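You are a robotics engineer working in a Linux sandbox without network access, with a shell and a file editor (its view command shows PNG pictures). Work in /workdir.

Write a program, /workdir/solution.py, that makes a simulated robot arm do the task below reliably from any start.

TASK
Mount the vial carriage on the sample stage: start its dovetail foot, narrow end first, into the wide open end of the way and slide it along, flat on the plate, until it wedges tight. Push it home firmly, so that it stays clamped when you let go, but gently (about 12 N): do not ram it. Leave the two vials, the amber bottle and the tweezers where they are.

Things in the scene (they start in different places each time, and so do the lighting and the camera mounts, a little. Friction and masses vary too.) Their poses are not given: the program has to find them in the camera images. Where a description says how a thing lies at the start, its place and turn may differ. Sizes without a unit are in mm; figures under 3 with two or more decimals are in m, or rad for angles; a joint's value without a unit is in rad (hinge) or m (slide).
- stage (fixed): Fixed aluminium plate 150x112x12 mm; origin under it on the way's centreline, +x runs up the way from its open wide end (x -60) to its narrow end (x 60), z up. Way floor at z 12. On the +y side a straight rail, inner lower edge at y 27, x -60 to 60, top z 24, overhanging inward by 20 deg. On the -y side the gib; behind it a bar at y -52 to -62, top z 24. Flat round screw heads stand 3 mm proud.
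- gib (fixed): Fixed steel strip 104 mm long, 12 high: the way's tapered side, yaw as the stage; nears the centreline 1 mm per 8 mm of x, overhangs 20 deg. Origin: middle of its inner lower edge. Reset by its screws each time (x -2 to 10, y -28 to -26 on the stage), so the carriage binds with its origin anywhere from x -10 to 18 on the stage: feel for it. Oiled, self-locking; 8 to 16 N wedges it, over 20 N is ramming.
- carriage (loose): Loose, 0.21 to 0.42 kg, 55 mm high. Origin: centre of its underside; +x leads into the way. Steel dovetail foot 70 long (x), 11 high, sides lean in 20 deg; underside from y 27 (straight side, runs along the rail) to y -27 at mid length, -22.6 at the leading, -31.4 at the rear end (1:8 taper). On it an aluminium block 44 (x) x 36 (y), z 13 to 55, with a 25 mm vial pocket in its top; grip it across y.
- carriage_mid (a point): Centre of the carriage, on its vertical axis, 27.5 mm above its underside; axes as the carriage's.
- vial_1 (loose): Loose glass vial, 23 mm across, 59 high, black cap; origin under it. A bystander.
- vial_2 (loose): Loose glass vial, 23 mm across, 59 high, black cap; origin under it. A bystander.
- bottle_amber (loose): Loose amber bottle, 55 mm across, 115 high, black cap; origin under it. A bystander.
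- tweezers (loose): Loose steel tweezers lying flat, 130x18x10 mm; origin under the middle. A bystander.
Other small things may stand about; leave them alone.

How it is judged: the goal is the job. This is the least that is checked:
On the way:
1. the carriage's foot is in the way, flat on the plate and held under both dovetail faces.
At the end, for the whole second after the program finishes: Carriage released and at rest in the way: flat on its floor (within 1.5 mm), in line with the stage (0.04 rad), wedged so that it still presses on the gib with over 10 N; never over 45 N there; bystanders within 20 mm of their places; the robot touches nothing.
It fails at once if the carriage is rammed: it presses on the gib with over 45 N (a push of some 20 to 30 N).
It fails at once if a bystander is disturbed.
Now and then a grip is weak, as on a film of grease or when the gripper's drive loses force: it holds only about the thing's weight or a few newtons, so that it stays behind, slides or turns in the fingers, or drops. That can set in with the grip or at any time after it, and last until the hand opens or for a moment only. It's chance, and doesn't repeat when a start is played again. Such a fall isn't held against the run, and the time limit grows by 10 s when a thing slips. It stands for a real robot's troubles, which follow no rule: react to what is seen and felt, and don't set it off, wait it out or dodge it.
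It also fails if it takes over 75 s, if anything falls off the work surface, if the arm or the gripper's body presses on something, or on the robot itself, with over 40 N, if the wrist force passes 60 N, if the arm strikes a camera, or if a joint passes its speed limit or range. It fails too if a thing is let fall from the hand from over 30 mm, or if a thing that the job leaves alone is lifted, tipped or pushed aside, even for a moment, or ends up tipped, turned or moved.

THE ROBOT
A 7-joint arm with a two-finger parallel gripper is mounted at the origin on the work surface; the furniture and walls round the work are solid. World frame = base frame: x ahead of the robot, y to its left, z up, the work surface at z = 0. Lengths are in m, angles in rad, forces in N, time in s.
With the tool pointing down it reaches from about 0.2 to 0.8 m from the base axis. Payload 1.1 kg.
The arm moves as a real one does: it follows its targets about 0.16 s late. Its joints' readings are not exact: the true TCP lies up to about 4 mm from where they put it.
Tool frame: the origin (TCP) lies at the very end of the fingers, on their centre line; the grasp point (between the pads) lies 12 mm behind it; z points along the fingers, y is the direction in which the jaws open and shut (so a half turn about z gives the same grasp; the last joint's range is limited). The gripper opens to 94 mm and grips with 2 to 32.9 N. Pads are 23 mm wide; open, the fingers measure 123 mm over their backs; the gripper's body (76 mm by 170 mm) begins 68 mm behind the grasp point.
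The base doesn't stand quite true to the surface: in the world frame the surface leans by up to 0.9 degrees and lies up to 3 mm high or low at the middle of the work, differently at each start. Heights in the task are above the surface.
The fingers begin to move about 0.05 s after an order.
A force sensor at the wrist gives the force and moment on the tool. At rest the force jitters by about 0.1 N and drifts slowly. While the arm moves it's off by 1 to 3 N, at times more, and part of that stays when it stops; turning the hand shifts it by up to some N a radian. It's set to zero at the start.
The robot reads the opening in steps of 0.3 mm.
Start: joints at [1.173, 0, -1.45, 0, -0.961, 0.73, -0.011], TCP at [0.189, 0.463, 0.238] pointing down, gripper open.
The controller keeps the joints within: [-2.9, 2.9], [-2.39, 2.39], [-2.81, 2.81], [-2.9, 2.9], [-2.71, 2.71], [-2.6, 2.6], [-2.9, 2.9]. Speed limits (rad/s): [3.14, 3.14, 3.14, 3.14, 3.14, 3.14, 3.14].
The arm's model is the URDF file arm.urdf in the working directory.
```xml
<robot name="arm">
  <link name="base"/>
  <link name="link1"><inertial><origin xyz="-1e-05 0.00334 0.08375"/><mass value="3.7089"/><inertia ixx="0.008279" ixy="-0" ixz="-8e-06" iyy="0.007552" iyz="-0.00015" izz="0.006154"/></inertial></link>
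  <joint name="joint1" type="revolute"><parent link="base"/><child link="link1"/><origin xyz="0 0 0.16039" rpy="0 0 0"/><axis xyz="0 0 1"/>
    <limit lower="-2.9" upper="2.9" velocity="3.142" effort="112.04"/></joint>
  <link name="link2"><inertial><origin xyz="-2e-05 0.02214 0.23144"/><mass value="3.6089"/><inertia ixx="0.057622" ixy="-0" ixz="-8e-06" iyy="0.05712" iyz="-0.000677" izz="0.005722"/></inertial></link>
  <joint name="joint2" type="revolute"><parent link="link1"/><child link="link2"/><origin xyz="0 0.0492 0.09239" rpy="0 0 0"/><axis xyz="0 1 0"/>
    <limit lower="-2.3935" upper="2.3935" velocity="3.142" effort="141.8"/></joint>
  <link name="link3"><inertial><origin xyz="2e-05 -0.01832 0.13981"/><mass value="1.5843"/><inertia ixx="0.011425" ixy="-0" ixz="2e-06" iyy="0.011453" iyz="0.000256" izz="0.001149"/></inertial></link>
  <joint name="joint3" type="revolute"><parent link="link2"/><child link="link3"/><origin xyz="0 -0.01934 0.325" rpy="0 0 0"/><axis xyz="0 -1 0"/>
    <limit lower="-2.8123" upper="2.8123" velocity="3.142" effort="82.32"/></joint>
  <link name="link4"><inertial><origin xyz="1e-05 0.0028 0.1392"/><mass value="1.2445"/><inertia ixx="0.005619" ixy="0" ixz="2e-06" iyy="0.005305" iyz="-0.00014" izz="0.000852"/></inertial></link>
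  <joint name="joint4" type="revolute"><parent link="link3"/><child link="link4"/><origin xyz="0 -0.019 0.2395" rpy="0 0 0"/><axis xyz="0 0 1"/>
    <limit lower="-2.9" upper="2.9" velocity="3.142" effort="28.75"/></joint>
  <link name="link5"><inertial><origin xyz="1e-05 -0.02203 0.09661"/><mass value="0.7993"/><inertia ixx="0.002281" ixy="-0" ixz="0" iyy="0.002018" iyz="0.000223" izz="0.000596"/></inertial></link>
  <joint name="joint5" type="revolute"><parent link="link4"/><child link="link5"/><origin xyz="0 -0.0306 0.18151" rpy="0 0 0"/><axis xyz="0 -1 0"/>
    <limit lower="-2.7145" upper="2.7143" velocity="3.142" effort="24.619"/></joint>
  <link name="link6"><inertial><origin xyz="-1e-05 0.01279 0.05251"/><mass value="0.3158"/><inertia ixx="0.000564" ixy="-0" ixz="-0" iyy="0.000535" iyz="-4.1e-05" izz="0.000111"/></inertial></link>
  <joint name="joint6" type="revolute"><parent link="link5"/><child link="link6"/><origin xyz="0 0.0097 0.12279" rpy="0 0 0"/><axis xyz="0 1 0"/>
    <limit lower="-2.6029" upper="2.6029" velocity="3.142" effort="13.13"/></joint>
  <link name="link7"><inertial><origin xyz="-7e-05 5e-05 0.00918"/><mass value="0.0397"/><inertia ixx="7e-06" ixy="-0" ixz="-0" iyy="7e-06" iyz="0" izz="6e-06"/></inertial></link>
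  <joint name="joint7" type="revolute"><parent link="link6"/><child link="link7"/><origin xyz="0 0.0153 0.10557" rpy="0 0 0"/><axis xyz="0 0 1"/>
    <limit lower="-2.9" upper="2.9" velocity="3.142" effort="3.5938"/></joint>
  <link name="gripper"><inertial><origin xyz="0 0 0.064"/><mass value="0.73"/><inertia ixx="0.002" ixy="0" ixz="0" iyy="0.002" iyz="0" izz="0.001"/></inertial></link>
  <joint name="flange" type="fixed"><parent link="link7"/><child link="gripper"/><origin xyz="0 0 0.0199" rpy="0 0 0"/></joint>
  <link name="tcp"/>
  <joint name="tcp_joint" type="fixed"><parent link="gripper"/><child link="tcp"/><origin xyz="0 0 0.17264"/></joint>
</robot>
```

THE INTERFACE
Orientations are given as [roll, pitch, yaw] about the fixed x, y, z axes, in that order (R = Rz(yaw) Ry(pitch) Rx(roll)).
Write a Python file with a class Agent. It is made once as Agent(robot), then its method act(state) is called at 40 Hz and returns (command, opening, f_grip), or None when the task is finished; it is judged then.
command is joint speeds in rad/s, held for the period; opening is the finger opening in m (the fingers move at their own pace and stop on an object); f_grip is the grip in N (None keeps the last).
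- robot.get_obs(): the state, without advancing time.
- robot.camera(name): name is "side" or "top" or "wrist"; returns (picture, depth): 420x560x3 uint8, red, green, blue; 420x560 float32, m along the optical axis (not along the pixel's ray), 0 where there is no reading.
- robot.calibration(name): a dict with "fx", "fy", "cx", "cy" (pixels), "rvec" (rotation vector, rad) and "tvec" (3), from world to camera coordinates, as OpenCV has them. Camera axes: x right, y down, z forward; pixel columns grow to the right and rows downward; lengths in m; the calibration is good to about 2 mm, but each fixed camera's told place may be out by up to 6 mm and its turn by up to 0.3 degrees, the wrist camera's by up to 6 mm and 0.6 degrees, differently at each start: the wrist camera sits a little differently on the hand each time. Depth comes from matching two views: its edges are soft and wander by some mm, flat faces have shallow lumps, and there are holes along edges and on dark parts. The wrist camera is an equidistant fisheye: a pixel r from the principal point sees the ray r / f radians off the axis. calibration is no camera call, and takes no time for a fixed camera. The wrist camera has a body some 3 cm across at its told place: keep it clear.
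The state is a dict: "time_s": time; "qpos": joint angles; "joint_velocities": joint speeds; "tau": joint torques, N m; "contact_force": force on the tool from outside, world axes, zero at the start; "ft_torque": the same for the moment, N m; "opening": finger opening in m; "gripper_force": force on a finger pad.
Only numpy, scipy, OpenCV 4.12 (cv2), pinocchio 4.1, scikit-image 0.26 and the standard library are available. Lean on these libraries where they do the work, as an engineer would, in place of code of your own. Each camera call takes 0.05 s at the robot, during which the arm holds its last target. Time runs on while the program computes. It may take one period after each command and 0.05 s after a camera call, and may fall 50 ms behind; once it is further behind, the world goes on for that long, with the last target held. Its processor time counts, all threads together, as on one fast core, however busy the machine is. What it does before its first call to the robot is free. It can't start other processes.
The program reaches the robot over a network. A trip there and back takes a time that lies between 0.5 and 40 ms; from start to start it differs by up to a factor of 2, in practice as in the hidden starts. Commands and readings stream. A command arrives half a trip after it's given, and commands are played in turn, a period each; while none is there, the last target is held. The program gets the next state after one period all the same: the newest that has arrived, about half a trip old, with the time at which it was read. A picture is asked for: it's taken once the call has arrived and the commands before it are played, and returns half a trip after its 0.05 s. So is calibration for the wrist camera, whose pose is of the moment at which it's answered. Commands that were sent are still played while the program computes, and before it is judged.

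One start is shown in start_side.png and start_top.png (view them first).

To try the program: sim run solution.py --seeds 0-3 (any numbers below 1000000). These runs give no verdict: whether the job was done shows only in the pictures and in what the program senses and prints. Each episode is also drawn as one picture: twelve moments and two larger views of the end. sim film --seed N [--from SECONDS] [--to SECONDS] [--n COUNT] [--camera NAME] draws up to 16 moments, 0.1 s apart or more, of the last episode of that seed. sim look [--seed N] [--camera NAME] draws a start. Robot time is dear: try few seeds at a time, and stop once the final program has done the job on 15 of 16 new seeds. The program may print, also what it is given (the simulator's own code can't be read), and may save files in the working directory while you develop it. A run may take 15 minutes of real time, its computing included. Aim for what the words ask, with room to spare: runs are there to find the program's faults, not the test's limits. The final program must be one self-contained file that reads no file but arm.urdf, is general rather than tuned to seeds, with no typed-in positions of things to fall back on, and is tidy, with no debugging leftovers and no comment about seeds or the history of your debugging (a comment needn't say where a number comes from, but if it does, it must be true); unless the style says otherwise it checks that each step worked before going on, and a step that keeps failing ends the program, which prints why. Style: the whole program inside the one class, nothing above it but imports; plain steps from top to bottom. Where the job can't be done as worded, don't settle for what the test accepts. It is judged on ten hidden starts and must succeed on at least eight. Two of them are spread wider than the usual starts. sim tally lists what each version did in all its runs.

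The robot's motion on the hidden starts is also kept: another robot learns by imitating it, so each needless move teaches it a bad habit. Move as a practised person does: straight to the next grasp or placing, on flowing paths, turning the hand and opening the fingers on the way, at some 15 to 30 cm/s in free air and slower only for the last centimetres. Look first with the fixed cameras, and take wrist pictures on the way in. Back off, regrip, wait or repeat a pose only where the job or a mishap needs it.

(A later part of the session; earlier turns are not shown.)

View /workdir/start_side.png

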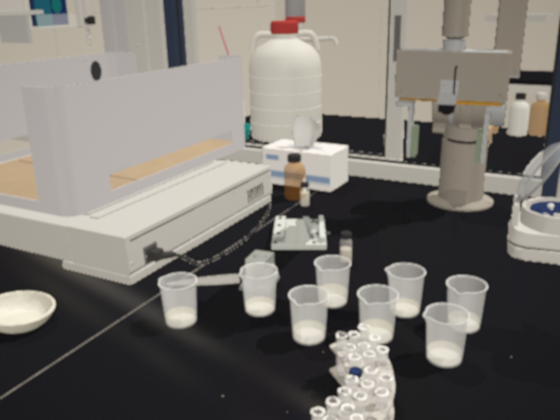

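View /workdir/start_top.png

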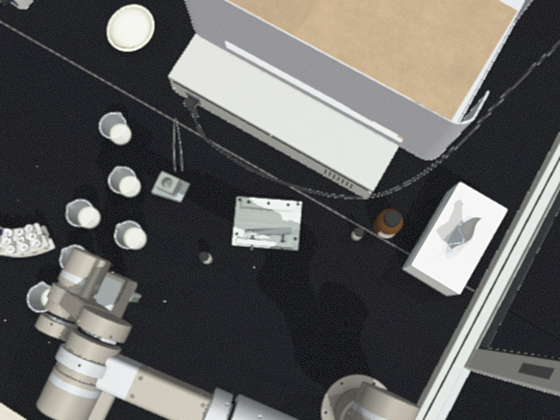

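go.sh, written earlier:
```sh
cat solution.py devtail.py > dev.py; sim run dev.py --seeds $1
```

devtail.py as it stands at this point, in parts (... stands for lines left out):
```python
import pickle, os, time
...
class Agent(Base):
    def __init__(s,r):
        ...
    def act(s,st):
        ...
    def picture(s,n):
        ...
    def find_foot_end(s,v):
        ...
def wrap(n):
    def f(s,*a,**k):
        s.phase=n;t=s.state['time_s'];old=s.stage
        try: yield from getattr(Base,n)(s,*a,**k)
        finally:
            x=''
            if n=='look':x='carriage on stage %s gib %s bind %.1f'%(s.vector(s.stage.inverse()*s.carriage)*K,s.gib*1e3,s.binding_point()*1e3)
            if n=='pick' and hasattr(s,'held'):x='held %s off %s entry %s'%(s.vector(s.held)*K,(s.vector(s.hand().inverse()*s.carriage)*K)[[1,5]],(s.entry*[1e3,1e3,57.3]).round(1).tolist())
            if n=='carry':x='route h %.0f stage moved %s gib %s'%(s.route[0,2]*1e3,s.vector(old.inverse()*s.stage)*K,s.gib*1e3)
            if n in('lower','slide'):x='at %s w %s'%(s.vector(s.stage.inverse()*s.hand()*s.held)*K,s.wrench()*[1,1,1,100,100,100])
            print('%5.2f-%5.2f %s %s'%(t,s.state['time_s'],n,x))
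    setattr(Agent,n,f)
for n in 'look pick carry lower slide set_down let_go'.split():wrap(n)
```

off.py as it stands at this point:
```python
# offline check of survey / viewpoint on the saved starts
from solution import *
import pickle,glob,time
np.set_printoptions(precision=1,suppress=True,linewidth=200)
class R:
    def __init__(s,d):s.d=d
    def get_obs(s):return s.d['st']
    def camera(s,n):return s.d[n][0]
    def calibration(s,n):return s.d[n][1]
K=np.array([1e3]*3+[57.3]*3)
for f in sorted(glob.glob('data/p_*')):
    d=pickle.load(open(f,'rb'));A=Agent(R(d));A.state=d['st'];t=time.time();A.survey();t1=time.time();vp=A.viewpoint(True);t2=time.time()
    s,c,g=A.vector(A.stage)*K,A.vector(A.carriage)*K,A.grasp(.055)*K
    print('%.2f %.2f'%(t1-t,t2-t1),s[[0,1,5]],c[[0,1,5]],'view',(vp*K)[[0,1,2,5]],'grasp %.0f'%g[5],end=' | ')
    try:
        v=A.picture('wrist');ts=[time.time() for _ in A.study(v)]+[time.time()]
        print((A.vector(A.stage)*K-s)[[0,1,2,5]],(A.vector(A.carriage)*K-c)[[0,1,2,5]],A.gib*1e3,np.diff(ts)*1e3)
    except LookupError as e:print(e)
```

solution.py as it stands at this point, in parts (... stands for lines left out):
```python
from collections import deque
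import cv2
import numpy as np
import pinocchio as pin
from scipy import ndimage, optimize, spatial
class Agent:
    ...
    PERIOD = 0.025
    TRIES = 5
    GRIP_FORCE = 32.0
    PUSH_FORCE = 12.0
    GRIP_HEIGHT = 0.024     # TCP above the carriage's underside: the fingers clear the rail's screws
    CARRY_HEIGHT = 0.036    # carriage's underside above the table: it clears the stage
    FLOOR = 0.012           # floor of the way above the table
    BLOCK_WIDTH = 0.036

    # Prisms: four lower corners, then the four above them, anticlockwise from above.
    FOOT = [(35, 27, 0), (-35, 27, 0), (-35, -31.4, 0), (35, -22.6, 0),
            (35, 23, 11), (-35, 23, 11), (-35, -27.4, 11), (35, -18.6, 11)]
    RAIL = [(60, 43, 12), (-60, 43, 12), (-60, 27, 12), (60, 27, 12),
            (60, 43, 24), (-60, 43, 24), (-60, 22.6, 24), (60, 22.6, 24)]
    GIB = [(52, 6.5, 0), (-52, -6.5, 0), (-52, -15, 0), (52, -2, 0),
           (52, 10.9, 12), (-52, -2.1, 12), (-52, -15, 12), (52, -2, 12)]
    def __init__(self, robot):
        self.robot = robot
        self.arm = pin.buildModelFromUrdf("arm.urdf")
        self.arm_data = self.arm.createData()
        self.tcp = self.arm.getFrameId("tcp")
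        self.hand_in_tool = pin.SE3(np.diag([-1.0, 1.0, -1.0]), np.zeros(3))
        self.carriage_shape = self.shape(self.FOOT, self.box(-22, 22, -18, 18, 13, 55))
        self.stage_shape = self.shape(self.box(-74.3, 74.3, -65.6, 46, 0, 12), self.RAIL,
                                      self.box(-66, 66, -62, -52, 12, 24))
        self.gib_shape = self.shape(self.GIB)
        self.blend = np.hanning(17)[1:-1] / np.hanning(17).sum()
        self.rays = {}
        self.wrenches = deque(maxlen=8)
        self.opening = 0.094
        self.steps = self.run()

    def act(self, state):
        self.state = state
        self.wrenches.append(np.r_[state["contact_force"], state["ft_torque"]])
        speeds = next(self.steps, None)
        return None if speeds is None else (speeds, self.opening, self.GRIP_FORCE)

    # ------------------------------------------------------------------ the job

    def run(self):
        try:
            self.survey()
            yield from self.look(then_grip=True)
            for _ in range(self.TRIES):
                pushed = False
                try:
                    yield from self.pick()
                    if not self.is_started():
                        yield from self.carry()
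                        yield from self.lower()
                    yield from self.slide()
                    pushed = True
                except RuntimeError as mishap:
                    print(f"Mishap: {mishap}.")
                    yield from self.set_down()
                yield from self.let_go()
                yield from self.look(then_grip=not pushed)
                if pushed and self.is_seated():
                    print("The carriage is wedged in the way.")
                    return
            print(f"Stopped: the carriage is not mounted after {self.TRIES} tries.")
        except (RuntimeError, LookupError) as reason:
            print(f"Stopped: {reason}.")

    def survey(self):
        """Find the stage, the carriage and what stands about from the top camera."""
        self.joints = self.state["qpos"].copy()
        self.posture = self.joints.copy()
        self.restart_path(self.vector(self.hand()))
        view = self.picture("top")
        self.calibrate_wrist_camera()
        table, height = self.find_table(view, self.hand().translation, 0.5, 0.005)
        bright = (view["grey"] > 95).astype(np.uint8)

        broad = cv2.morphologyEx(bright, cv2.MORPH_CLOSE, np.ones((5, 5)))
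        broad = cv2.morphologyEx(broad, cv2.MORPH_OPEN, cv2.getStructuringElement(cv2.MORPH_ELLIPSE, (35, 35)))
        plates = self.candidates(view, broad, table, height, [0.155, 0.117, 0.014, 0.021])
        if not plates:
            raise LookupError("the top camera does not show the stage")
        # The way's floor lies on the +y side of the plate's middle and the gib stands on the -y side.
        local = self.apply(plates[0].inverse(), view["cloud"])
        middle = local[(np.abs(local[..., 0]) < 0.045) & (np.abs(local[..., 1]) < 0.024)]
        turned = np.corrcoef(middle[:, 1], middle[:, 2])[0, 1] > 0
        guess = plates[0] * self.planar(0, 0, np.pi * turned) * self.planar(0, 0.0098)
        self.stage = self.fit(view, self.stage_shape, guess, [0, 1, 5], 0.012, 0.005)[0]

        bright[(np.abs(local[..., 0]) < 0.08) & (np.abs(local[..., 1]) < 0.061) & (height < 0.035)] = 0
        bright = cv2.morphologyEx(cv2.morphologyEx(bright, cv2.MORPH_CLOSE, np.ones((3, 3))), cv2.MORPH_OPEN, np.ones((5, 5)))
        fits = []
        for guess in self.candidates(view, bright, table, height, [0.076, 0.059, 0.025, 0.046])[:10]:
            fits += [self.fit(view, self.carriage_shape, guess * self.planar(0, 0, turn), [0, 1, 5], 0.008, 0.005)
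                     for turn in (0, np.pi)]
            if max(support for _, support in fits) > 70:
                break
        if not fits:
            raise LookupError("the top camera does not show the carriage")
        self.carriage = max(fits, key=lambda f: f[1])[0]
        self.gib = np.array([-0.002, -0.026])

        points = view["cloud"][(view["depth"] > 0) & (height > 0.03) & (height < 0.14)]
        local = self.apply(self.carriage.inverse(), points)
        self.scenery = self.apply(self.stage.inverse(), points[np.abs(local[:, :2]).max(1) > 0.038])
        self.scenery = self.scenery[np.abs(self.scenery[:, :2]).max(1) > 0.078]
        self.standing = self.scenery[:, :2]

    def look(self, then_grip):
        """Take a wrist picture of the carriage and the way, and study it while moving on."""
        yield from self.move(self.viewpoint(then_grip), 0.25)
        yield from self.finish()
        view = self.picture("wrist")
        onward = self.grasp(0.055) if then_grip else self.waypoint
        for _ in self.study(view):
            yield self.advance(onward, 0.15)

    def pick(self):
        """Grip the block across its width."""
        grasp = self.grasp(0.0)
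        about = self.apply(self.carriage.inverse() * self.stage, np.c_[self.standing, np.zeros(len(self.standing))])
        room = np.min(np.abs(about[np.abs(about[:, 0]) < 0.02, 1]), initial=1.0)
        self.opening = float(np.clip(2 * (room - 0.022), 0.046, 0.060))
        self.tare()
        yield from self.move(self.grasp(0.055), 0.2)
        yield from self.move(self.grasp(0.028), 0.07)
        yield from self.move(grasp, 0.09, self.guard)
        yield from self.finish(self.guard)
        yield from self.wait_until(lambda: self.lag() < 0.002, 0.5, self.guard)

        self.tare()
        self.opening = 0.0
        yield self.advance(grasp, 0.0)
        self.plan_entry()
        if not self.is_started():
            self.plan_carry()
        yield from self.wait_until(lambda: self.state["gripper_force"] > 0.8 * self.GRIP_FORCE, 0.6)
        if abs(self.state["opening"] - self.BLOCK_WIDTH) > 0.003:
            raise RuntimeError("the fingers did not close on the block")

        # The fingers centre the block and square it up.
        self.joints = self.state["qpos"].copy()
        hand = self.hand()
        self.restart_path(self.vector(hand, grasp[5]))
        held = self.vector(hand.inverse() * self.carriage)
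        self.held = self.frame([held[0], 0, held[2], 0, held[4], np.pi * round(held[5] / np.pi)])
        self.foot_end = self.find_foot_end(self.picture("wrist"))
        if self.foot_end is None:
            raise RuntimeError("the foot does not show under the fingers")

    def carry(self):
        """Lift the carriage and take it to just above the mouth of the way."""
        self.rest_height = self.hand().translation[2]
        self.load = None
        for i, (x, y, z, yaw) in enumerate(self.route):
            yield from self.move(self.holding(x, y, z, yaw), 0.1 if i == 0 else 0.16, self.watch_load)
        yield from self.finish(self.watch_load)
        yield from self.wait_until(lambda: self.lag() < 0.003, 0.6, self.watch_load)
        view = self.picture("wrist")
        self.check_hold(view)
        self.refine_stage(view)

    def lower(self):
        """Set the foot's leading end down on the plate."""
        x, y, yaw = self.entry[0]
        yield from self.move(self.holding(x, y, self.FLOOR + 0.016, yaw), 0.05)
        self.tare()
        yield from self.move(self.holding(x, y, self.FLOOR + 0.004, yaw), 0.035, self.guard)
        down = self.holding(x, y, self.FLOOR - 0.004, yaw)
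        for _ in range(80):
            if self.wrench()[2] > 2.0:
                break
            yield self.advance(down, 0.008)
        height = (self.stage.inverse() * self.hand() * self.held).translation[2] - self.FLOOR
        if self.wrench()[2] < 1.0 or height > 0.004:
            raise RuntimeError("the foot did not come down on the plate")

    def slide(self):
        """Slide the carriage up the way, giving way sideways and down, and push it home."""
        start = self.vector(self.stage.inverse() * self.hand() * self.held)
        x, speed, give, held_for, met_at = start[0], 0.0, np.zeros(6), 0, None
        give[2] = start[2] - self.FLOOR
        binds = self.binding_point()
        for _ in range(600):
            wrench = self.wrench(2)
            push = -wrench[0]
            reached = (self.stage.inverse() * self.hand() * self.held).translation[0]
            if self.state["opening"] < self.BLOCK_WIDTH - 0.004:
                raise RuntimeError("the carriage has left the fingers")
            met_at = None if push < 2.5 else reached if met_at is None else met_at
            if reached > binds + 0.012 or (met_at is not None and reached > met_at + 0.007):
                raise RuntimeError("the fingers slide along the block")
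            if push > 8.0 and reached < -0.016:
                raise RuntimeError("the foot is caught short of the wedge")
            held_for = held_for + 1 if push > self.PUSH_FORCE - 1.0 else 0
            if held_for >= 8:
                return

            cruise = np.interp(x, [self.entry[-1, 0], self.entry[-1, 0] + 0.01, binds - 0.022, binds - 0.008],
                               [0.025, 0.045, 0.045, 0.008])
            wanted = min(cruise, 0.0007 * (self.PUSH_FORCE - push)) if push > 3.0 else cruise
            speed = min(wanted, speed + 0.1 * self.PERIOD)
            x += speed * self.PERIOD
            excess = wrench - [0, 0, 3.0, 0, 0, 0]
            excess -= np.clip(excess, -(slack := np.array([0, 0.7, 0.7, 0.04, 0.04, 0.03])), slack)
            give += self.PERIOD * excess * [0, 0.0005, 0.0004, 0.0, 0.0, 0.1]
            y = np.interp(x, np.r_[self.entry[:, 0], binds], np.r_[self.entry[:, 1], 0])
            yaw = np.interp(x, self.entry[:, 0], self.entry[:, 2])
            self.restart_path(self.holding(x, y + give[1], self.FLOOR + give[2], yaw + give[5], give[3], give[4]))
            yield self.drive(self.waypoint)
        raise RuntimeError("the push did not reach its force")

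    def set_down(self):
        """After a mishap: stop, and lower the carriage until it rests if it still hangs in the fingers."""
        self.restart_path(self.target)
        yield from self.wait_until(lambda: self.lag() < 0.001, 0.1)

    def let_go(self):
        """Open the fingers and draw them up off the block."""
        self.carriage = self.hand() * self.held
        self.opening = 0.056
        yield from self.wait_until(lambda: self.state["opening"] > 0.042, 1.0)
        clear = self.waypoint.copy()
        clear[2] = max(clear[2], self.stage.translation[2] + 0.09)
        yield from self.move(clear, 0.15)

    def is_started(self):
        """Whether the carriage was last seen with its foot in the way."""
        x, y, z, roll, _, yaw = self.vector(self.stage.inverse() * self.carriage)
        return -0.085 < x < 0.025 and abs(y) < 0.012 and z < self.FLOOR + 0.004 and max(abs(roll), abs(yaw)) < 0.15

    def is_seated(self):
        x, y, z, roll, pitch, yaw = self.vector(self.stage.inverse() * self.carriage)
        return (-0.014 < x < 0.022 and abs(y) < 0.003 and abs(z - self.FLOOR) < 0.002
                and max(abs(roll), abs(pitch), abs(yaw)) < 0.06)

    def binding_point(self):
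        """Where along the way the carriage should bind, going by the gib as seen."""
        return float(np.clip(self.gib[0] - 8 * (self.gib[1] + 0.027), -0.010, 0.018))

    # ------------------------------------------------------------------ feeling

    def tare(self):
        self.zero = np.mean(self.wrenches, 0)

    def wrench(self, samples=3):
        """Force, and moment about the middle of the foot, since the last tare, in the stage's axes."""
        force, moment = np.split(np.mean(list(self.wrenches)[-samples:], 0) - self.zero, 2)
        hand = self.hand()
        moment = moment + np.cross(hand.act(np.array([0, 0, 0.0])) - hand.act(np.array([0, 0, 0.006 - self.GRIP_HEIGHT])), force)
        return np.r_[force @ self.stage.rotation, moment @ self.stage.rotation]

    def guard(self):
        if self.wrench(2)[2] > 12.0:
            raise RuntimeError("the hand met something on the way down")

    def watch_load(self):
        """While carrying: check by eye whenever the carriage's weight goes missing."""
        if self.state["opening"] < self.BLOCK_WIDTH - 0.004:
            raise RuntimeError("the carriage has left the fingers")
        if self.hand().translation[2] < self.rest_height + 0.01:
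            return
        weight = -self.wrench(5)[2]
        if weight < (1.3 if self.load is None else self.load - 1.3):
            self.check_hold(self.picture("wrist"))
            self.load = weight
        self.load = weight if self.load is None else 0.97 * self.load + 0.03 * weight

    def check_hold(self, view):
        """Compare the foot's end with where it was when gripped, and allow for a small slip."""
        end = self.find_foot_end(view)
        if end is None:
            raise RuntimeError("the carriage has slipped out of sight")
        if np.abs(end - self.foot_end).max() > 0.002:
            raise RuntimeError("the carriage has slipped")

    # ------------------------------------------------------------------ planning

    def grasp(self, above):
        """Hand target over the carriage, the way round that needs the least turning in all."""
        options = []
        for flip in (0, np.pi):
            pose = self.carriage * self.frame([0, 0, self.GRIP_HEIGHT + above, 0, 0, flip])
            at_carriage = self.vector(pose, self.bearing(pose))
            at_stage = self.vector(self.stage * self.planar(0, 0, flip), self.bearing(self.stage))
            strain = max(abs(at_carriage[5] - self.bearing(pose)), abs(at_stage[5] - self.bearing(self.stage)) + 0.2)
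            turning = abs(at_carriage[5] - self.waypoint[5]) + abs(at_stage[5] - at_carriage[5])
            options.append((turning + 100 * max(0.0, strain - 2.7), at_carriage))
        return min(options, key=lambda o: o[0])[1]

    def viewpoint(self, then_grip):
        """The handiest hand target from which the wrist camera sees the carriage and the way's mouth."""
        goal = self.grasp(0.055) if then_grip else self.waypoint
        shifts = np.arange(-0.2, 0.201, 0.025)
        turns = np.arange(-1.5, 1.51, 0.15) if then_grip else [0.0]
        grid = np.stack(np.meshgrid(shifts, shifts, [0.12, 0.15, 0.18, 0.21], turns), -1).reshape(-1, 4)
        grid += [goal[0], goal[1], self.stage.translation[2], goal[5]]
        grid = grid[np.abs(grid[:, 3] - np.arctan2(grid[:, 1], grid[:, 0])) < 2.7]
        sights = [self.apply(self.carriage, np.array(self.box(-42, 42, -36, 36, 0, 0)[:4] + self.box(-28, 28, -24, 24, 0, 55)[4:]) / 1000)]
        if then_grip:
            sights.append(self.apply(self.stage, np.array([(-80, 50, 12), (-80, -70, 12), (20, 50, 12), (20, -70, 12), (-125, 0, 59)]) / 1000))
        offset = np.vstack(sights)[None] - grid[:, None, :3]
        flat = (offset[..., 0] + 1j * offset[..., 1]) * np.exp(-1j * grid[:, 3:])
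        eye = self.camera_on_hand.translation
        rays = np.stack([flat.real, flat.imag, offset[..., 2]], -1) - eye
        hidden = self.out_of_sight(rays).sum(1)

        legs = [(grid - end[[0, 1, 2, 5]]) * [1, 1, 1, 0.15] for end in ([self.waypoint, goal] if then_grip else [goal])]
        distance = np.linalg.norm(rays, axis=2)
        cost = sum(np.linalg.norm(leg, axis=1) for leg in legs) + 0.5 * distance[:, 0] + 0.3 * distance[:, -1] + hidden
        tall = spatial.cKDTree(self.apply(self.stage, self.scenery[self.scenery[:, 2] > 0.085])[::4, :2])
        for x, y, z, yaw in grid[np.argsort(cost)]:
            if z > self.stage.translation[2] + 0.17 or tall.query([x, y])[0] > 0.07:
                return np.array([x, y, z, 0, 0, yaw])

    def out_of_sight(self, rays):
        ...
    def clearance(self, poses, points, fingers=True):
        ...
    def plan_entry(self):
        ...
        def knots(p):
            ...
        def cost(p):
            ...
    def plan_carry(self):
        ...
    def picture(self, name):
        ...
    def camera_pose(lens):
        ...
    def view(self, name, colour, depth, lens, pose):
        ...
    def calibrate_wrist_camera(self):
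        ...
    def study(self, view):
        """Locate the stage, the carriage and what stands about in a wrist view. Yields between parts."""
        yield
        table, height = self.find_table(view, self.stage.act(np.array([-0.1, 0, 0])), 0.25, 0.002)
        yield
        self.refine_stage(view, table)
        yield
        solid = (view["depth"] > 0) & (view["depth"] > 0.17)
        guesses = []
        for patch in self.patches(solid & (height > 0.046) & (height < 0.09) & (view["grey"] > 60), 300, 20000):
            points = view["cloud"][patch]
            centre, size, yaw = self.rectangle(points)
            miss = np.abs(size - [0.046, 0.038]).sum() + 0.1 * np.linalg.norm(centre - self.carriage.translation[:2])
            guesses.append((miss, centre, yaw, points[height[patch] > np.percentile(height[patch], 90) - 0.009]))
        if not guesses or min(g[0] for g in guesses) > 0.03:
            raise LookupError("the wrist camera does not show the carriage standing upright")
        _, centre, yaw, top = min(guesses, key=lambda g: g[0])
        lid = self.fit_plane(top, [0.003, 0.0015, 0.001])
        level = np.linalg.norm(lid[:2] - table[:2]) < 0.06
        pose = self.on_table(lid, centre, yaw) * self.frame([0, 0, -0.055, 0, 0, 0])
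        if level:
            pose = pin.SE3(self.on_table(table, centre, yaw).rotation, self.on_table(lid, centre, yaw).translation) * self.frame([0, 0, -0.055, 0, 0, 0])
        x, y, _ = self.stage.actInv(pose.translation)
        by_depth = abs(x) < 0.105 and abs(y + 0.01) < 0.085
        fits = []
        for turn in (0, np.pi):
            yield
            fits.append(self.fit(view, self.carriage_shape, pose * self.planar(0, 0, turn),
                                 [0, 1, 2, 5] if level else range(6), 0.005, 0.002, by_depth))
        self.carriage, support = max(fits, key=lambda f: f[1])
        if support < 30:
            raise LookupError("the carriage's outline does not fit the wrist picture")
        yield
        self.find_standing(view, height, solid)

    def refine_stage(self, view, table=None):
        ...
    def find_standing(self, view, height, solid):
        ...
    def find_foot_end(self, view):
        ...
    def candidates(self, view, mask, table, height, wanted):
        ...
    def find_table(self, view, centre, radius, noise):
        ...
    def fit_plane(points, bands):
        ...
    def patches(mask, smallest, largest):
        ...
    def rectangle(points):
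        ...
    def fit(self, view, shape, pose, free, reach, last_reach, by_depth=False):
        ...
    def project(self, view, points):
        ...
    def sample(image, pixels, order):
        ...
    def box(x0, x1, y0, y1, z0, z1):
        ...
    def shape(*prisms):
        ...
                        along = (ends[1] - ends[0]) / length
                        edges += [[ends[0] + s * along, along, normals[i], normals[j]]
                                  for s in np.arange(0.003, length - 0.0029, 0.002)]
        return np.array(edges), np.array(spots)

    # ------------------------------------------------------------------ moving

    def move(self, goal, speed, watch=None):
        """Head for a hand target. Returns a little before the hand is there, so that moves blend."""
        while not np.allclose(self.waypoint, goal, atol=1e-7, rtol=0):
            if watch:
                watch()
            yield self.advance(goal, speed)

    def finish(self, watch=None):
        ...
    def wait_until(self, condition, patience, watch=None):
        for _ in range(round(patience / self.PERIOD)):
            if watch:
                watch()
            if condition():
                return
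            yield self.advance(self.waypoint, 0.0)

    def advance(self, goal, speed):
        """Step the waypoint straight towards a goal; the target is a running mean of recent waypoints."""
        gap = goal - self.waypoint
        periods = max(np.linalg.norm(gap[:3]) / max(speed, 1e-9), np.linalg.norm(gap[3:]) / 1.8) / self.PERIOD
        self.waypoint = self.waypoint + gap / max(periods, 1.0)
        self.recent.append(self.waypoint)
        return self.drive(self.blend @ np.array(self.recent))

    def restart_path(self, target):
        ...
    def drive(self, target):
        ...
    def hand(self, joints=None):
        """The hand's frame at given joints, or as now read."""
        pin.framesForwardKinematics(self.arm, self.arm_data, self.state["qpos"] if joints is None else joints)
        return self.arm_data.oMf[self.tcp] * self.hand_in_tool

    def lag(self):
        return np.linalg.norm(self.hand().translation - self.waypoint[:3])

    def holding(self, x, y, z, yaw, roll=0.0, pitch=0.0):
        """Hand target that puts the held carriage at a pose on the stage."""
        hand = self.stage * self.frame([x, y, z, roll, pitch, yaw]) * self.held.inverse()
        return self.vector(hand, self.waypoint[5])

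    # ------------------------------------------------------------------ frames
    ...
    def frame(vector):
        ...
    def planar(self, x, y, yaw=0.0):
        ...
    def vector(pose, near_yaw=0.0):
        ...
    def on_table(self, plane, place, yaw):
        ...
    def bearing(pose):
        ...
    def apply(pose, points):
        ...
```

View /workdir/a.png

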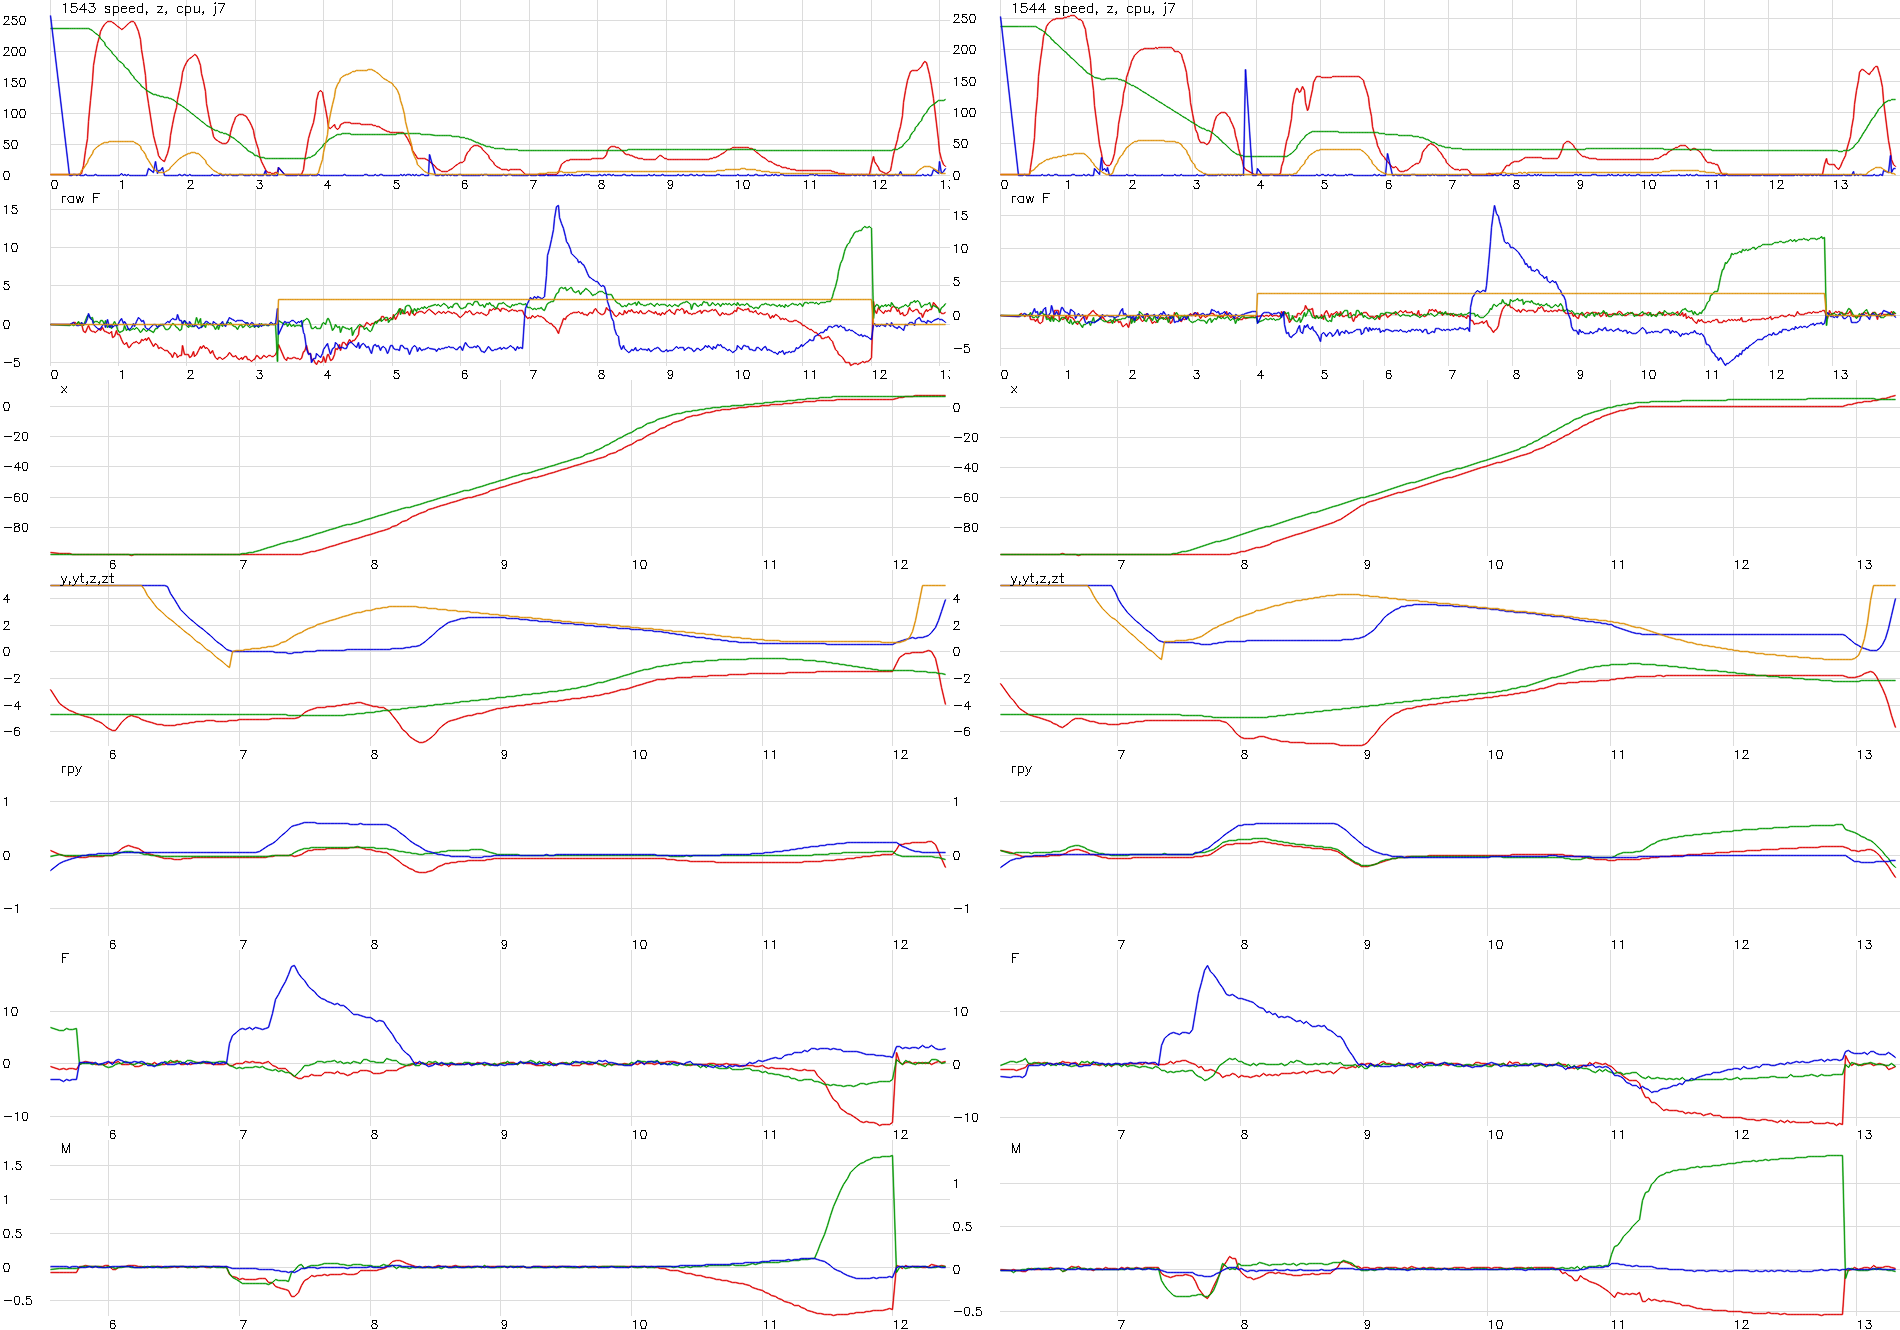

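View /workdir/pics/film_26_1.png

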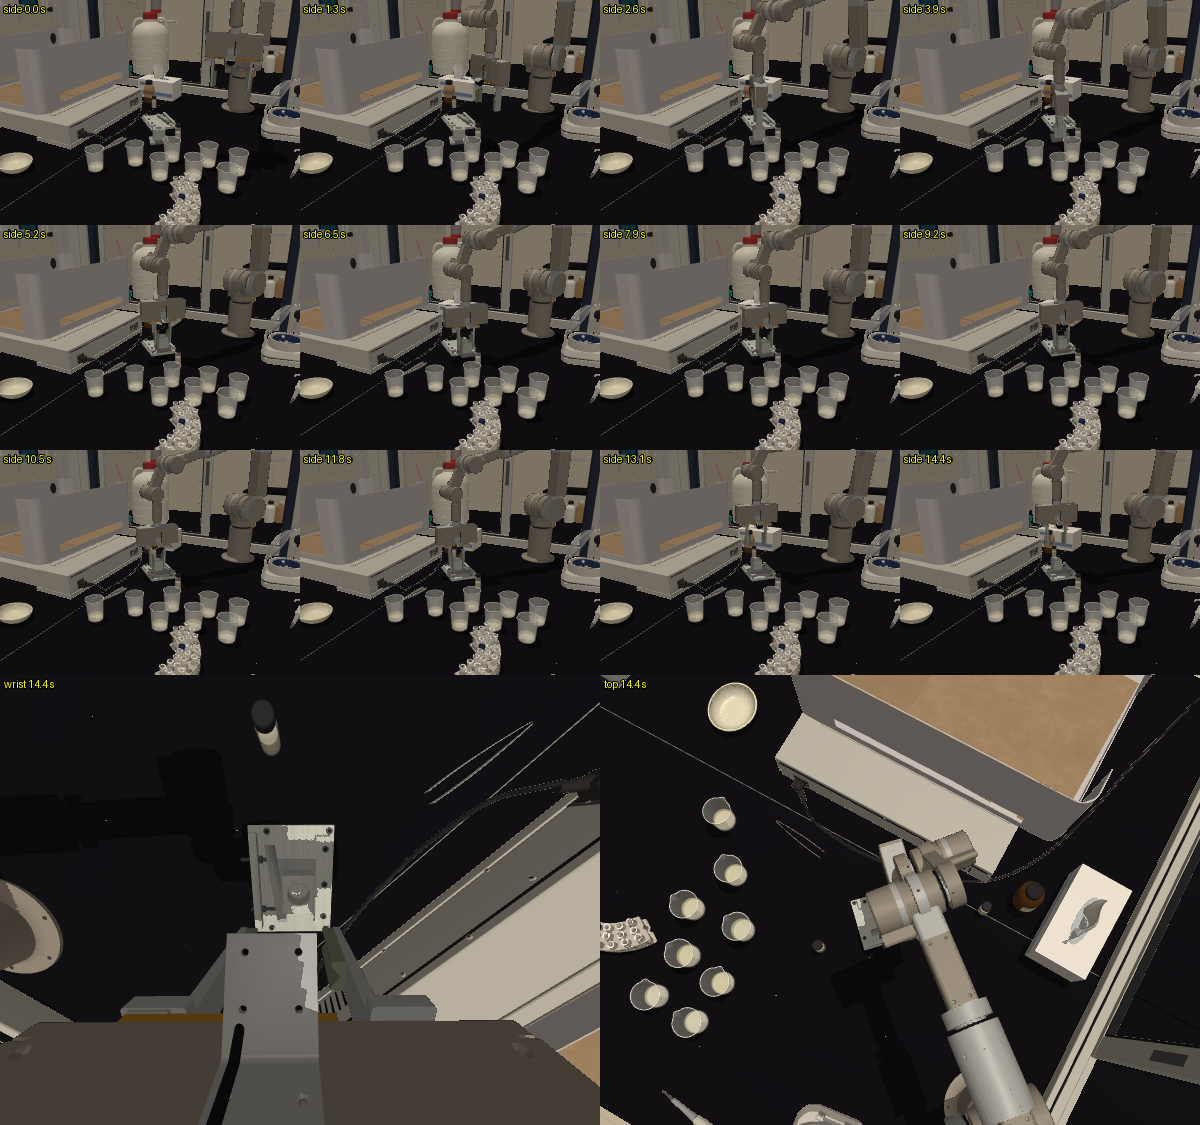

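```bash
cd /workdir; python - <<'E'
s=open('solution.py').read()
def rep(a,b,new):
    global s
    i=s.index(a);j=s.index(b,i);s=s[:i]+new+s[j:]
def sub(a,b):
    global s
    assert s.count(a)==1,(a,s.count(a));s=s.replace(a,b)
sub("self.box(-74.3, 74.3, -65.6, 46, 0, 12)","self.box(-74.3, 74.3, -65.1, 46.5, 0, 12)")
sub("self.box(-66, 66, -62, -52, 12, 24)","self.box(-66, 66, -61.5, -52, 12, 24)")
sub("self.planar(0, 0.0098)","self.planar(0, 0.0093)")
sub("    BLOCK_WIDTH = 0.036\n","    BLOCK_WIDTH = 0.036\n    SENSOR_HEIGHT = 0.173   # the force sensor above the TCP\n")
rep("    def run(self):","    def survey",'''    def run(self):
        try:
            self.survey()
            yield from self.look(margin=0.008, then_grip=True)
            for _ in range(self.TRIES):
                pushed = False
                try:
                    yield from self.pick()
                    if self.is_started():
                        yield from self.square_up()
                    else:
                        yield from self.carry()
                        yield from self.lower()
                    yield from self.slide()
                    pushed = True
                except RuntimeError as mishap:
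                    print(f"Mishap: {mishap}.")
                    yield from self.set_down()
                yield from self.let_go()
                yield from self.look(margin=0.004 if pushed else 0.035, then_grip=not pushed)
                if pushed and self.is_seated():
                    print("The carriage is wedged in the way.")
                    return
            print(f"Stopped: the carriage is not mounted after {self.TRIES} tries.")
        except LookupError as reason:
            print(f"Stopped: {reason}.")

''')
rep("    def look(self","        self.tare()\n        self.opening = 0.0",'''    def look(self, margin, then_grip):
        """Take a wrist picture of the carriage and the way, and study it while moving on."""
        for wider in (0.0, 0.05):
            yield from self.move(self.viewpoint(margin + wider, then_grip), 0.25)
            yield from self.finish()
            view = self.picture("wrist")
            onward = self.grasp(0.055) if then_grip else self.waypoint
            try:
                for _ in self.study(view):
                    yield self.advance(onward, 0.18)
                return
            except LookupError:
                if wider:
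                    raise

    def pick(self):
        """Grip the block across its width."""
        grasp = self.grasp(0.0)
        self.opening = self.finger_gap()
        self.tare()
        yield from self.move(self.grasp(0.06), 0.2)
        yield from self.move(self.grasp(0.035), 0.1)
        yield from self.move(grasp, 0.08, self.guard)
        yield from self.finish(self.guard)
        yield from self.wait_until(lambda: self.lag() < 0.002, 0.5, self.guard)

''')
sub('''        yield from self.wait_until(lambda: self.state["gripper_force"] > 0.8 * self.GRIP_FORCE, 0.6)
''','''        yield from self.wait_until(lambda: self.state["gripper_force"] > 0.8 * self.GRIP_FORCE, 0.6)
''')
rep("    def carry(self","    def is_seated",'''    def carry(self):
        """Lift the carriage and take it to just above the mouth of the way."""
        self.rest_height, self.load = self.hand().translation[2], None
        self.aloft = True
        for i, pose in enumerate(self.route):
            yield from self.move(self.holding(*pose), 0.1 if i == 0 else 0.18, self.watch_load)
        yield from self.finish(self.watch_load)
        yield from self.wait_until(lambda: self.lag() < 0.003, 0.6, self.watch_load)
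        view = self.picture("wrist")
        self.check_hold(view)
        self.refine_stage(view)

    def lower(self):
        """Bring the foot's leading end down into the mouth, to just above the plate."""
        x, y, yaw = self.entry[0]
        self.tare()
        yield from self.move(self.holding(x, y, self.FLOOR + 0.016, yaw), 0.06)
        yield from self.move(self.holding(x, y, self.FLOOR + 0.005, yaw), 0.035, self.guard)
        yield from self.wait_until(lambda: self.target[2] < self.waypoint[2] + 0.002, 1.0, self.guard)

    def square_up(self):
        """Level a carriage that already has its foot in the way, and line it up."""
        x = self.on_stage()[0]
        y, yaw = self.line(x)
        yield from self.move(self.holding(x, y, self.FLOOR + 0.001, yaw), 0.008, turn_speed=0.25)
        yield from self.finish()
        self.zero[2] -= 3.0

    def slide(self):
        """Glide down on to the plate, slide up the way giving way to what is felt, and push home."""
        self.aloft = False
        x, _, height = self.on_stage(self.frame(self.target))[:3] - [0, 0, self.FLOOR]
        binds = self.binding_point()
        give, slack = np.zeros(6), np.array([0, 0.5, 0.5, 0.05, 0.05, 0.03])
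        speed, firm_for, met_at = 0.0, 0, np.inf
        for _ in range(600):
            wrench = self.wrench(2)
            push, reached = -wrench[0], self.on_stage()[0]
            met_at = min(met_at, reached) if push > 3.5 and reached > -0.016 else np.inf
            firm_for = firm_for + 1 if push > self.PUSH_FORCE - 0.5 else 0
            self.check_grip()
            if reached > binds + 0.012 or reached > met_at + 0.007:
                raise RuntimeError("the fingers slide along the block")
            if push > 8.0 and reached < -0.016:
                raise RuntimeError("the foot is caught short of the wedge")
            if firm_for >= 6:
                return

            # Brisk once the foot is past the gib's end, slow where it may bind, then by the force.
            cruise = min(np.interp(x, [-0.075, -0.06, -0.03, -0.012], [0.03, 0.055, 0.055, 0.02]),
                         np.interp(x, [binds - 0.025, binds - 0.005], [0.055, 0.009]))
            wanted = min(cruise, 0.0009 * (self.PUSH_FORCE + 0.8 - push)) if push > 3.5 else cruise
            speed = min(wanted, speed + 0.12 * self.PERIOD)
            x += speed * self.PERIOD
            excess = wrench - [0, 0, 4.0, 0, 0, 0]
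            give += self.PERIOD * (excess - np.clip(excess, -slack, slack)) * [0, 0.0008, 0.0003, 0.03, 0.03, 0.06]
            give = np.clip(give, -(limit := np.array([0, 0.005, 0.005, 0.02, 0.02, 0.04])), limit)
            height *= 1 - self.PERIOD / 0.25
            y, yaw = self.line(x)
            self.restart_path(self.holding(x, y + give[1], self.FLOOR + height + give[2], yaw + give[5], give[3], give[4]))
            yield self.drive(self.waypoint)
        raise RuntimeError("the push did not reach its force")

    def set_down(self):
        """After a mishap: stop, ease off, and lower the carriage until it rests if it is still in the air."""
        self.restart_path(self.target)
        if np.linalg.norm(self.wrench()[:3]) > 8.0:
            yield from self.ease_off()
        yield from self.wait_until(lambda: self.lag() < 0.002, 0.5)
        if self.aloft and self.state["opening"] > self.BLOCK_WIDTH - 0.004 and self.wrench()[2] < 5.0:
            self.tare()
            lowest = self.stage.translation[2] + self.GRIP_HEIGHT - 0.003
            while self.wrench()[2] < 3.0 and self.target[2] > lowest:
                self.restart_path(self.target - [0, 0, 0.015 * self.PERIOD, 0, 0, 0])
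                yield self.drive(self.waypoint)
            yield from self.ease_off()
        self.aloft = False

    def ease_off(self):
        """Take the target back to where the hand is."""
        self.waypoint = self.vector(self.hand(), self.waypoint[5])
        self.recent.extend([self.waypoint] * (len(self.blend) // 2))
        yield from self.finish()

    def let_go(self):
        """Open the fingers and draw them up off the block."""
        hand = self.vector(self.hand())
        yaw = self.vector(self.hand() * self.held)[5]
        on_plate = self.on_stage()[0] > -0.075 and abs(self.on_stage()[1]) < 0.06
        self.carriage = self.frame([hand[0], hand[1], self.stage.translation[2] + self.FLOOR * on_plate, 0, 0, yaw])
        self.opening = self.finger_gap()
        yield from self.wait_until(lambda: self.state["opening"] > 0.042, 1.0)
        rise = self.stage.translation[2] + 0.09 - self.waypoint[2]
        yield from self.move(self.waypoint + [0, 0, max(rise, 0), 0, 0, 0], 0.15)

    def is_started(self):
        """Whether the carriage was last seen with its leading end in the way."""
        pose = self.stage.inverse() * self.carriage
        x, y, _, roll, _, yaw = self.vector(pose)
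        nose = pose.act(np.array([0.03, 0, 0]))[2] - self.FLOOR
        off_y, off_yaw = np.abs([y, yaw] - self.line(x))
        return -0.104 < x < 0.025 and -0.002 < nose < 0.009 and off_y < 0.009 and off_yaw < 0.2 and abs(roll) < 0.07

''')
sub('''    # ------------------------------------------------------------------ feeling
''','''    def line(self, x):
        """The carriage's planned y and yaw at a place along the way."""
        knots = np.r_[self.entry, [[self.binding_point(), 0, 0]]]
        return np.array([np.interp(x, knots[:, 0], knots[:, i]) for i in (1, 2)])

    # ------------------------------------------------------------------ feeling
''')
rep("        hand = self.hand()\n        moment =","        return np.r_[force @","""        moment = moment + np.cross(self.hand().rotation[:, 2] * (self.SENSOR_HEIGHT + self.GRIP_HEIGHT - 0.005), force)
""")
rep("    def guard","    # ------------------------------------------------------------------ planning",'''    def guard(self):
        if self.wrench(2)[2] > 9.0:
            raise RuntimeError("the hand met something on the way down")

    def check_grip(self):
        if self.state["opening"] < self.BLOCK_WIDTH - 0.004:
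            raise RuntimeError("the carriage has left the fingers")

    def watch_load(self):
        """While carrying: feel for knocks, and check by eye whenever the carriage's weight goes missing."""
        self.check_grip()
        if np.linalg.norm(np.mean(list(self.wrenches)[-2:], 0)[:3] - self.wrenches[0][:3]) > 14.0:
            raise RuntimeError("the carriage has run into something")
        if self.hand().translation[2] < self.rest_height + 0.01:
            return
        weight = -self.wrench(5)[2]
        if weight < (1.2 if self.load is None else self.load - 1.5):
            self.load = weight
            self.check_hold(self.picture("wrist"))
        self.load = weight if self.load is None else 0.97 * self.load + 0.03 * weight

    def check_hold(self, view):
        """Compare the foot's end with where it was when gripped, and allow for a small slip."""
        end = self.find_foot_end(view)
        if end is None:
            raise RuntimeError("the carriage has slipped in the fingers")
        shift = end - self.foot_end
        if np.abs(shift).max() > 0.0015:
            pivot = (0.055 - self.GRIP_HEIGHT) / 2
            pitch = shift[0] / (self.foot_end[1] - pivot)
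            sunk = -shift[1] - self.foot_end[0] * pitch
            if abs(pitch) > 0.1 or sunk > 0.008:
                raise RuntimeError("the carriage has slipped in the fingers")
            self.held = self.frame([0, 0, pivot - sunk, 0, pitch, 0]) * self.frame([0, 0, -pivot, 0, 0, 0]) * self.gripped

''')
sub("        self.held = self.frame([held[0], 0,","        self.gripped = self.held = self.frame([held[0], 0,")
sub("        self.opening = 0.094\n","        self.opening = 0.094\n        self.held = self.frame([0, 0, -self.GRIP_HEIGHT, 0, 0, 0])\n        self.aloft = False\n")
sub('''    def viewpoint(self, then_grip):''','''    def finger_gap(self):
        """An opening that clears the block and whatever stands beside it."""
        about = self.apply(self.carriage.inverse() * self.stage, np.c_[self.standing, np.zeros(len(self.standing))])
        room = np.min(np.abs(about[np.abs(about[:, 0]) < 0.02, 1]), initial=1.0)
        return float(np.clip(2 * (room - 0.022), 0.046, 0.060))

    def viewpoint(self, margin, then_grip):''')
sub('''        sights = [self.apply(self.carriage, np.array(self.box(-42, 42, -36, 36, 0, 0)[:4] + self.box(-28, 28, -24, 24, 0, 55)[4:]) / 1000)]
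''','''        corners = np.array(self.FOOT[:4] + self.box(-22, 22, -18, 18, 13, 55)[4:]) / 1000
        sights = [self.apply(self.carriage, corners + margin * np.sign(corners) * [1, 1, 0])]
''')
sub("def move(self, goal, speed, watch=None):","def move(self, goal, speed, watch=None, turn_speed=2.0):")
sub("            yield self.advance(goal, speed)\n","            yield self.advance(goal, speed, turn_speed)\n")
sub("def advance(self, goal, speed):","def advance(self, goal, speed, turn_speed=2.0):")
sub("np.linalg.norm(gap[3:]) / 1.8)","np.linalg.norm(gap[3:]) / turn_speed)")
sub('''    def holding(self''','''    def on_stage(self, hand=None):
        """The held carriage's pose on the stage, for a hand frame or as now read."""
        return self.vector(self.stage.inverse() * (self.hand() if hand is None else hand) * self.held)

    def holding(self''')
sub("        self.posture = self.joints.copy()\n","")
sub("(view[\"depth\"] > 0) & (view[\"depth\"] > 0.17)","view[\"depth\"] > 0.17")
open('solution.py','w').write(s)
E
sed -i "s/'look pick carry lower/'look pick carry square_up lower/" devtail.py; sed -i 's/viewpoint(True)/viewpoint(.008,True)/' off.py
sh go.sh 2-4
```

```text
seed 2: ran (13.82 s, 0.3 s of it while the program computed)
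  peaks (forces smoothed over 0.04 s; joint_speed as a share of its limit): {'wrist_N': 12.65, 'joint_speed': 0.19}
  printed:
     0.00- 1.71 look carriage on stage [-205.   121.9    0.1    0.     0.   -26. ] gib [  6.5 -27. ] bind 6.8
       3.98 foot end [ 32.8 -15. ]
     1.71- 3.98 pick held [  -0.9    0.   -25.3    0.    -0.1 -180. ] off [   0.5 -180. ] entry [[-98.0, -4.7, 0.0], [-80.0, -4.7, 0.0], [-38.2, -2.8, -0.0]]
       6.01 foot end [ 32.6 -14.9]
     3.98- 6.01 carry route h 36 stage moved [ 0.  0.  0. -0.  0.  0.] gib [  6.5 -27. ]
     6.01- 6.67 lower at [-98.4  -5.   26.    0.1   0.1   0. ] w [-0.1 -0.1 -0.2  4.7  1.7 -0.2]
     6.67-11.34 slide at [ 1.4 -1.5 13.2  0.2 -0.   0. ] w [-11.8  -2.2   0.8 -15.5 -18.9  -3.4]
    11.34-11.84 let_go 
    11.84-12.52 look carriage on stage [ 2.4  0.3 11.3 -0.   0.   0.5] gib [  7.1 -26.9] bind 6.2
    The carriage is wedged in the way.
    id 1630
seed 3: ran (26.29 s, 0.17 s of it while the program computed)
  peaks (forces smoothed over 0.04 s; joint_speed as a share of its limit): {'wrist_N': 55.74, 'joint_speed': 0.74}
  printed:
     0.00- 1.73 look carriage on stage [-157.7   53.8   -0.1   -0.    -0.    84.5] gib [  0.2 -26.7] bind -2.5
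       3.36 foot end [ 34.2 -14.2]
     1.73- 3.36 pick held [ -1.2   0.  -25.1   0.    0.1   0. ] off [-0.7  0. ] entry [[-98.0, -4.7, 0.0], [-80.0, -4.7, 0.0], [-47.5, -2.8, -0.0]]
       5.32 foot end [ 34.2 -14.1]
     3.36- 5.32 carry route h 36 stage moved [1.  0.1 0.1 0.3 0.1 0.1] gib [ -0.4 -27.3]
     5.32- 5.97 lower at [-98.5  -4.8  26.5   0.1   0.1  -0.1] w [-0.1 -0.2  0.1  4.4 -2.5  0.7]
     5.97-11.12 slide at [ 0.3 -0.4 12.5  0.1  0.3 -0.2] w [-11.6   0.1  -0.    0.9 -34.6  11.8]
    11.12-11.62 let_go 
    11.62-12.29 look carriage on stage [ -1.3  -0.4  11.9  -0.   -0.  179.8] gib [ -2.  -27.8] bind 4.6
       13.72 foot end [ 36.7 -13.3]
    12.29-13.72 pick held [   0.1    0.   -24.     0.     0.  -180. ] off [  0.2 180. ] entry [[-98.0, -4.7, 0.0], [-80.0, -4.7, 0.0], [-40.4, -2.8, -0.0]]
    13.72-14.80 carry route h 36 stage moved [ 0.  0.  0. -0.  0.  0.] gib [ -2.  -27.8]
    Mishap: the carriage has run into something.
    14.80-15.50 set_down 
    15.50-15.90 let_go 
    15.90-16.70 look carriage on stage [  -3.    -0.3   11.6    0.     0.  -179.9] gib [ -1.2 -27.8] bind 5.5
       18.38 foot end [ 36.  -12.7]
    16.70-18.38 pick held [  -0.2    0.   -24.     0.    -0.  -180. ] off [   0.3 -180. ] entry [[-98.0, -4.7, 0.0], [-80.0, -4.7, 0.0], [-39.5, -2.8, -0.0]]
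    18.38-18.80 carry route h 36 stage moved [0. 0. 0. 0. 0. 0.] gib [ -1.2 -27.8]
    Mishap: the carriage has run into something.
    18.80-19.15 set_down 
    19.15-19.65 let_go 
    19.65-20.58 look carriage on stage [-3.2 -0.1 11.8  0.   0.   0.4] gib [ -0.6 -27.6] bind 4.2
       22.21 foot end [ 35.3 -12.5]
    20.58-22.21 pick held [  0.   0. -24.   0.   0.   0.] off [0.5 0. ] entry [[-98.0, -4.7, 0.0], [-80.0, -4.7, 0.0], [-40.8, -2.8, -0.0]]
    22.21-22.71 square_up 
    22.71-23.83 slide at [ 0.1 -0.5 11.8  0.1  0.1  0.3] w [-11.7  -2.7   7.5 -26.8 -29.5  -7.3]
    23.83-24.31 let_go 
    24.31-24.99 look carriage on stage [-0.6 -0.4 11.8 -0.  -0.   1. ] gib [ -0.8 -27.4] bind 2.2
    The carriage is wedged in the way.
    id 1627
seed 4: ran (22.3 s, 0.17 s of it while the program computed)
  peaks (forces smoothed over 0.04 s; joint_speed as a share of its limit): {'wrist_N': 16.11, 'joint_speed': 0.54}
  printed:
     0.00- 1.43 look carriage on stage [-170.2  -75.9   -0.8    0.    -0.    43.2] gib [  2.4 -28. ] bind 10.4
       3.26 foot end [ 35.4 -13. ]
     1.43- 3.26 pick held [  -0.3    0.   -25.1    0.    -0.  -180. ] off [  1.4 180. ] entry [[-98.0, -4.7, 0.0], [-80.0, -4.7, 0.0], [-34.6, -2.8, -0.0]]
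       4.93 foot end [ 34.9 -12.9]
     3.26- 4.93 carry route h 36 stage moved [0. 0. 0. 0. 0. 0.] gib [  2.4 -28. ]
     4.93- 5.58 lower at [-98.4  -5.3  26.6   0.    0.1  -0. ] w [-0.7 -0.2 -0.3  2.9 -8.8  0.1]
     5.58- 5.96 slide at [-97.8  -3.7  14.5   0.2   0.4   0. ] w [-7.9 -1.6  1.  12.6 10.  15.9]
    Mishap: the foot is caught short of the wedge.
     5.96- 6.13 set_down 
     6.13- 6.61 let_go 
     6.61- 7.57 look carriage on stage [-103.4   -1.8    6.2   -1.4   -9.8    2.8] gib [  6.1 -27.4] bind 9.3
       9.42 foot end [ 33.7 -14.7]
     7.57- 9.42 pick held [  -1.     0.   -24.2   -0.     0.  -180. ] off [ -1.2 179.8] entry [[-98.0, -4.7, 0.0], [-80.0, -4.7, 0.0], [-35.7, -2.8, -0.0]]
     9.42-10.87 square_up 
    10.87-14.77 slide at [ 3.2 -0.5 13.2 -0.5 -0.2  0.2] w [-4.8  1.4 -6.5  5.3 20.3  3.4]
    Mishap: the fingers slide along the block.
    14.77-14.92 set_down 
    14.92-15.42 let_go 
    15.42-16.35 look carriage on stage [ 4.2 -0.  11.7 -0.  -0.   0.9] gib [  6.2 -26.7] bind 4.0
       18.00 foot end [ 37.  -13.2]
    16.35-18.00 pick held [   1.3    0.   -24.     0.     0.  -180. ] off [  -0.6 -179.8] entry [[-98.0, -4.7, 0.0], [-80.0, -4.7, 0.0], [-41.0, -2.8, -0.0]]
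    18.00-18.52 square_up 
    18.52-19.85 slide at [ 7.1 -0.6 11.9  0.4  0.4  0.5] w [-15.3   0.   -2.6 -25.4 -41.3   0.5]
    19.85-20.32 let_go 
    20.32-21.00 look carriage on stage [ 7.6  0.3 12.   0.   0.  -0.2] gib [  4.8 -27.9] bind 11.9
    The carriage is wedged in the way.
    id 1628
seed 2 drawn, picture: /workdir/pics/film_29_2.png
seed 3 drawn, picture: /workdir/pics/film_29_3.png
seed 4 drawn, picture: /workdir/pics/film_29_4.png
3 run
```

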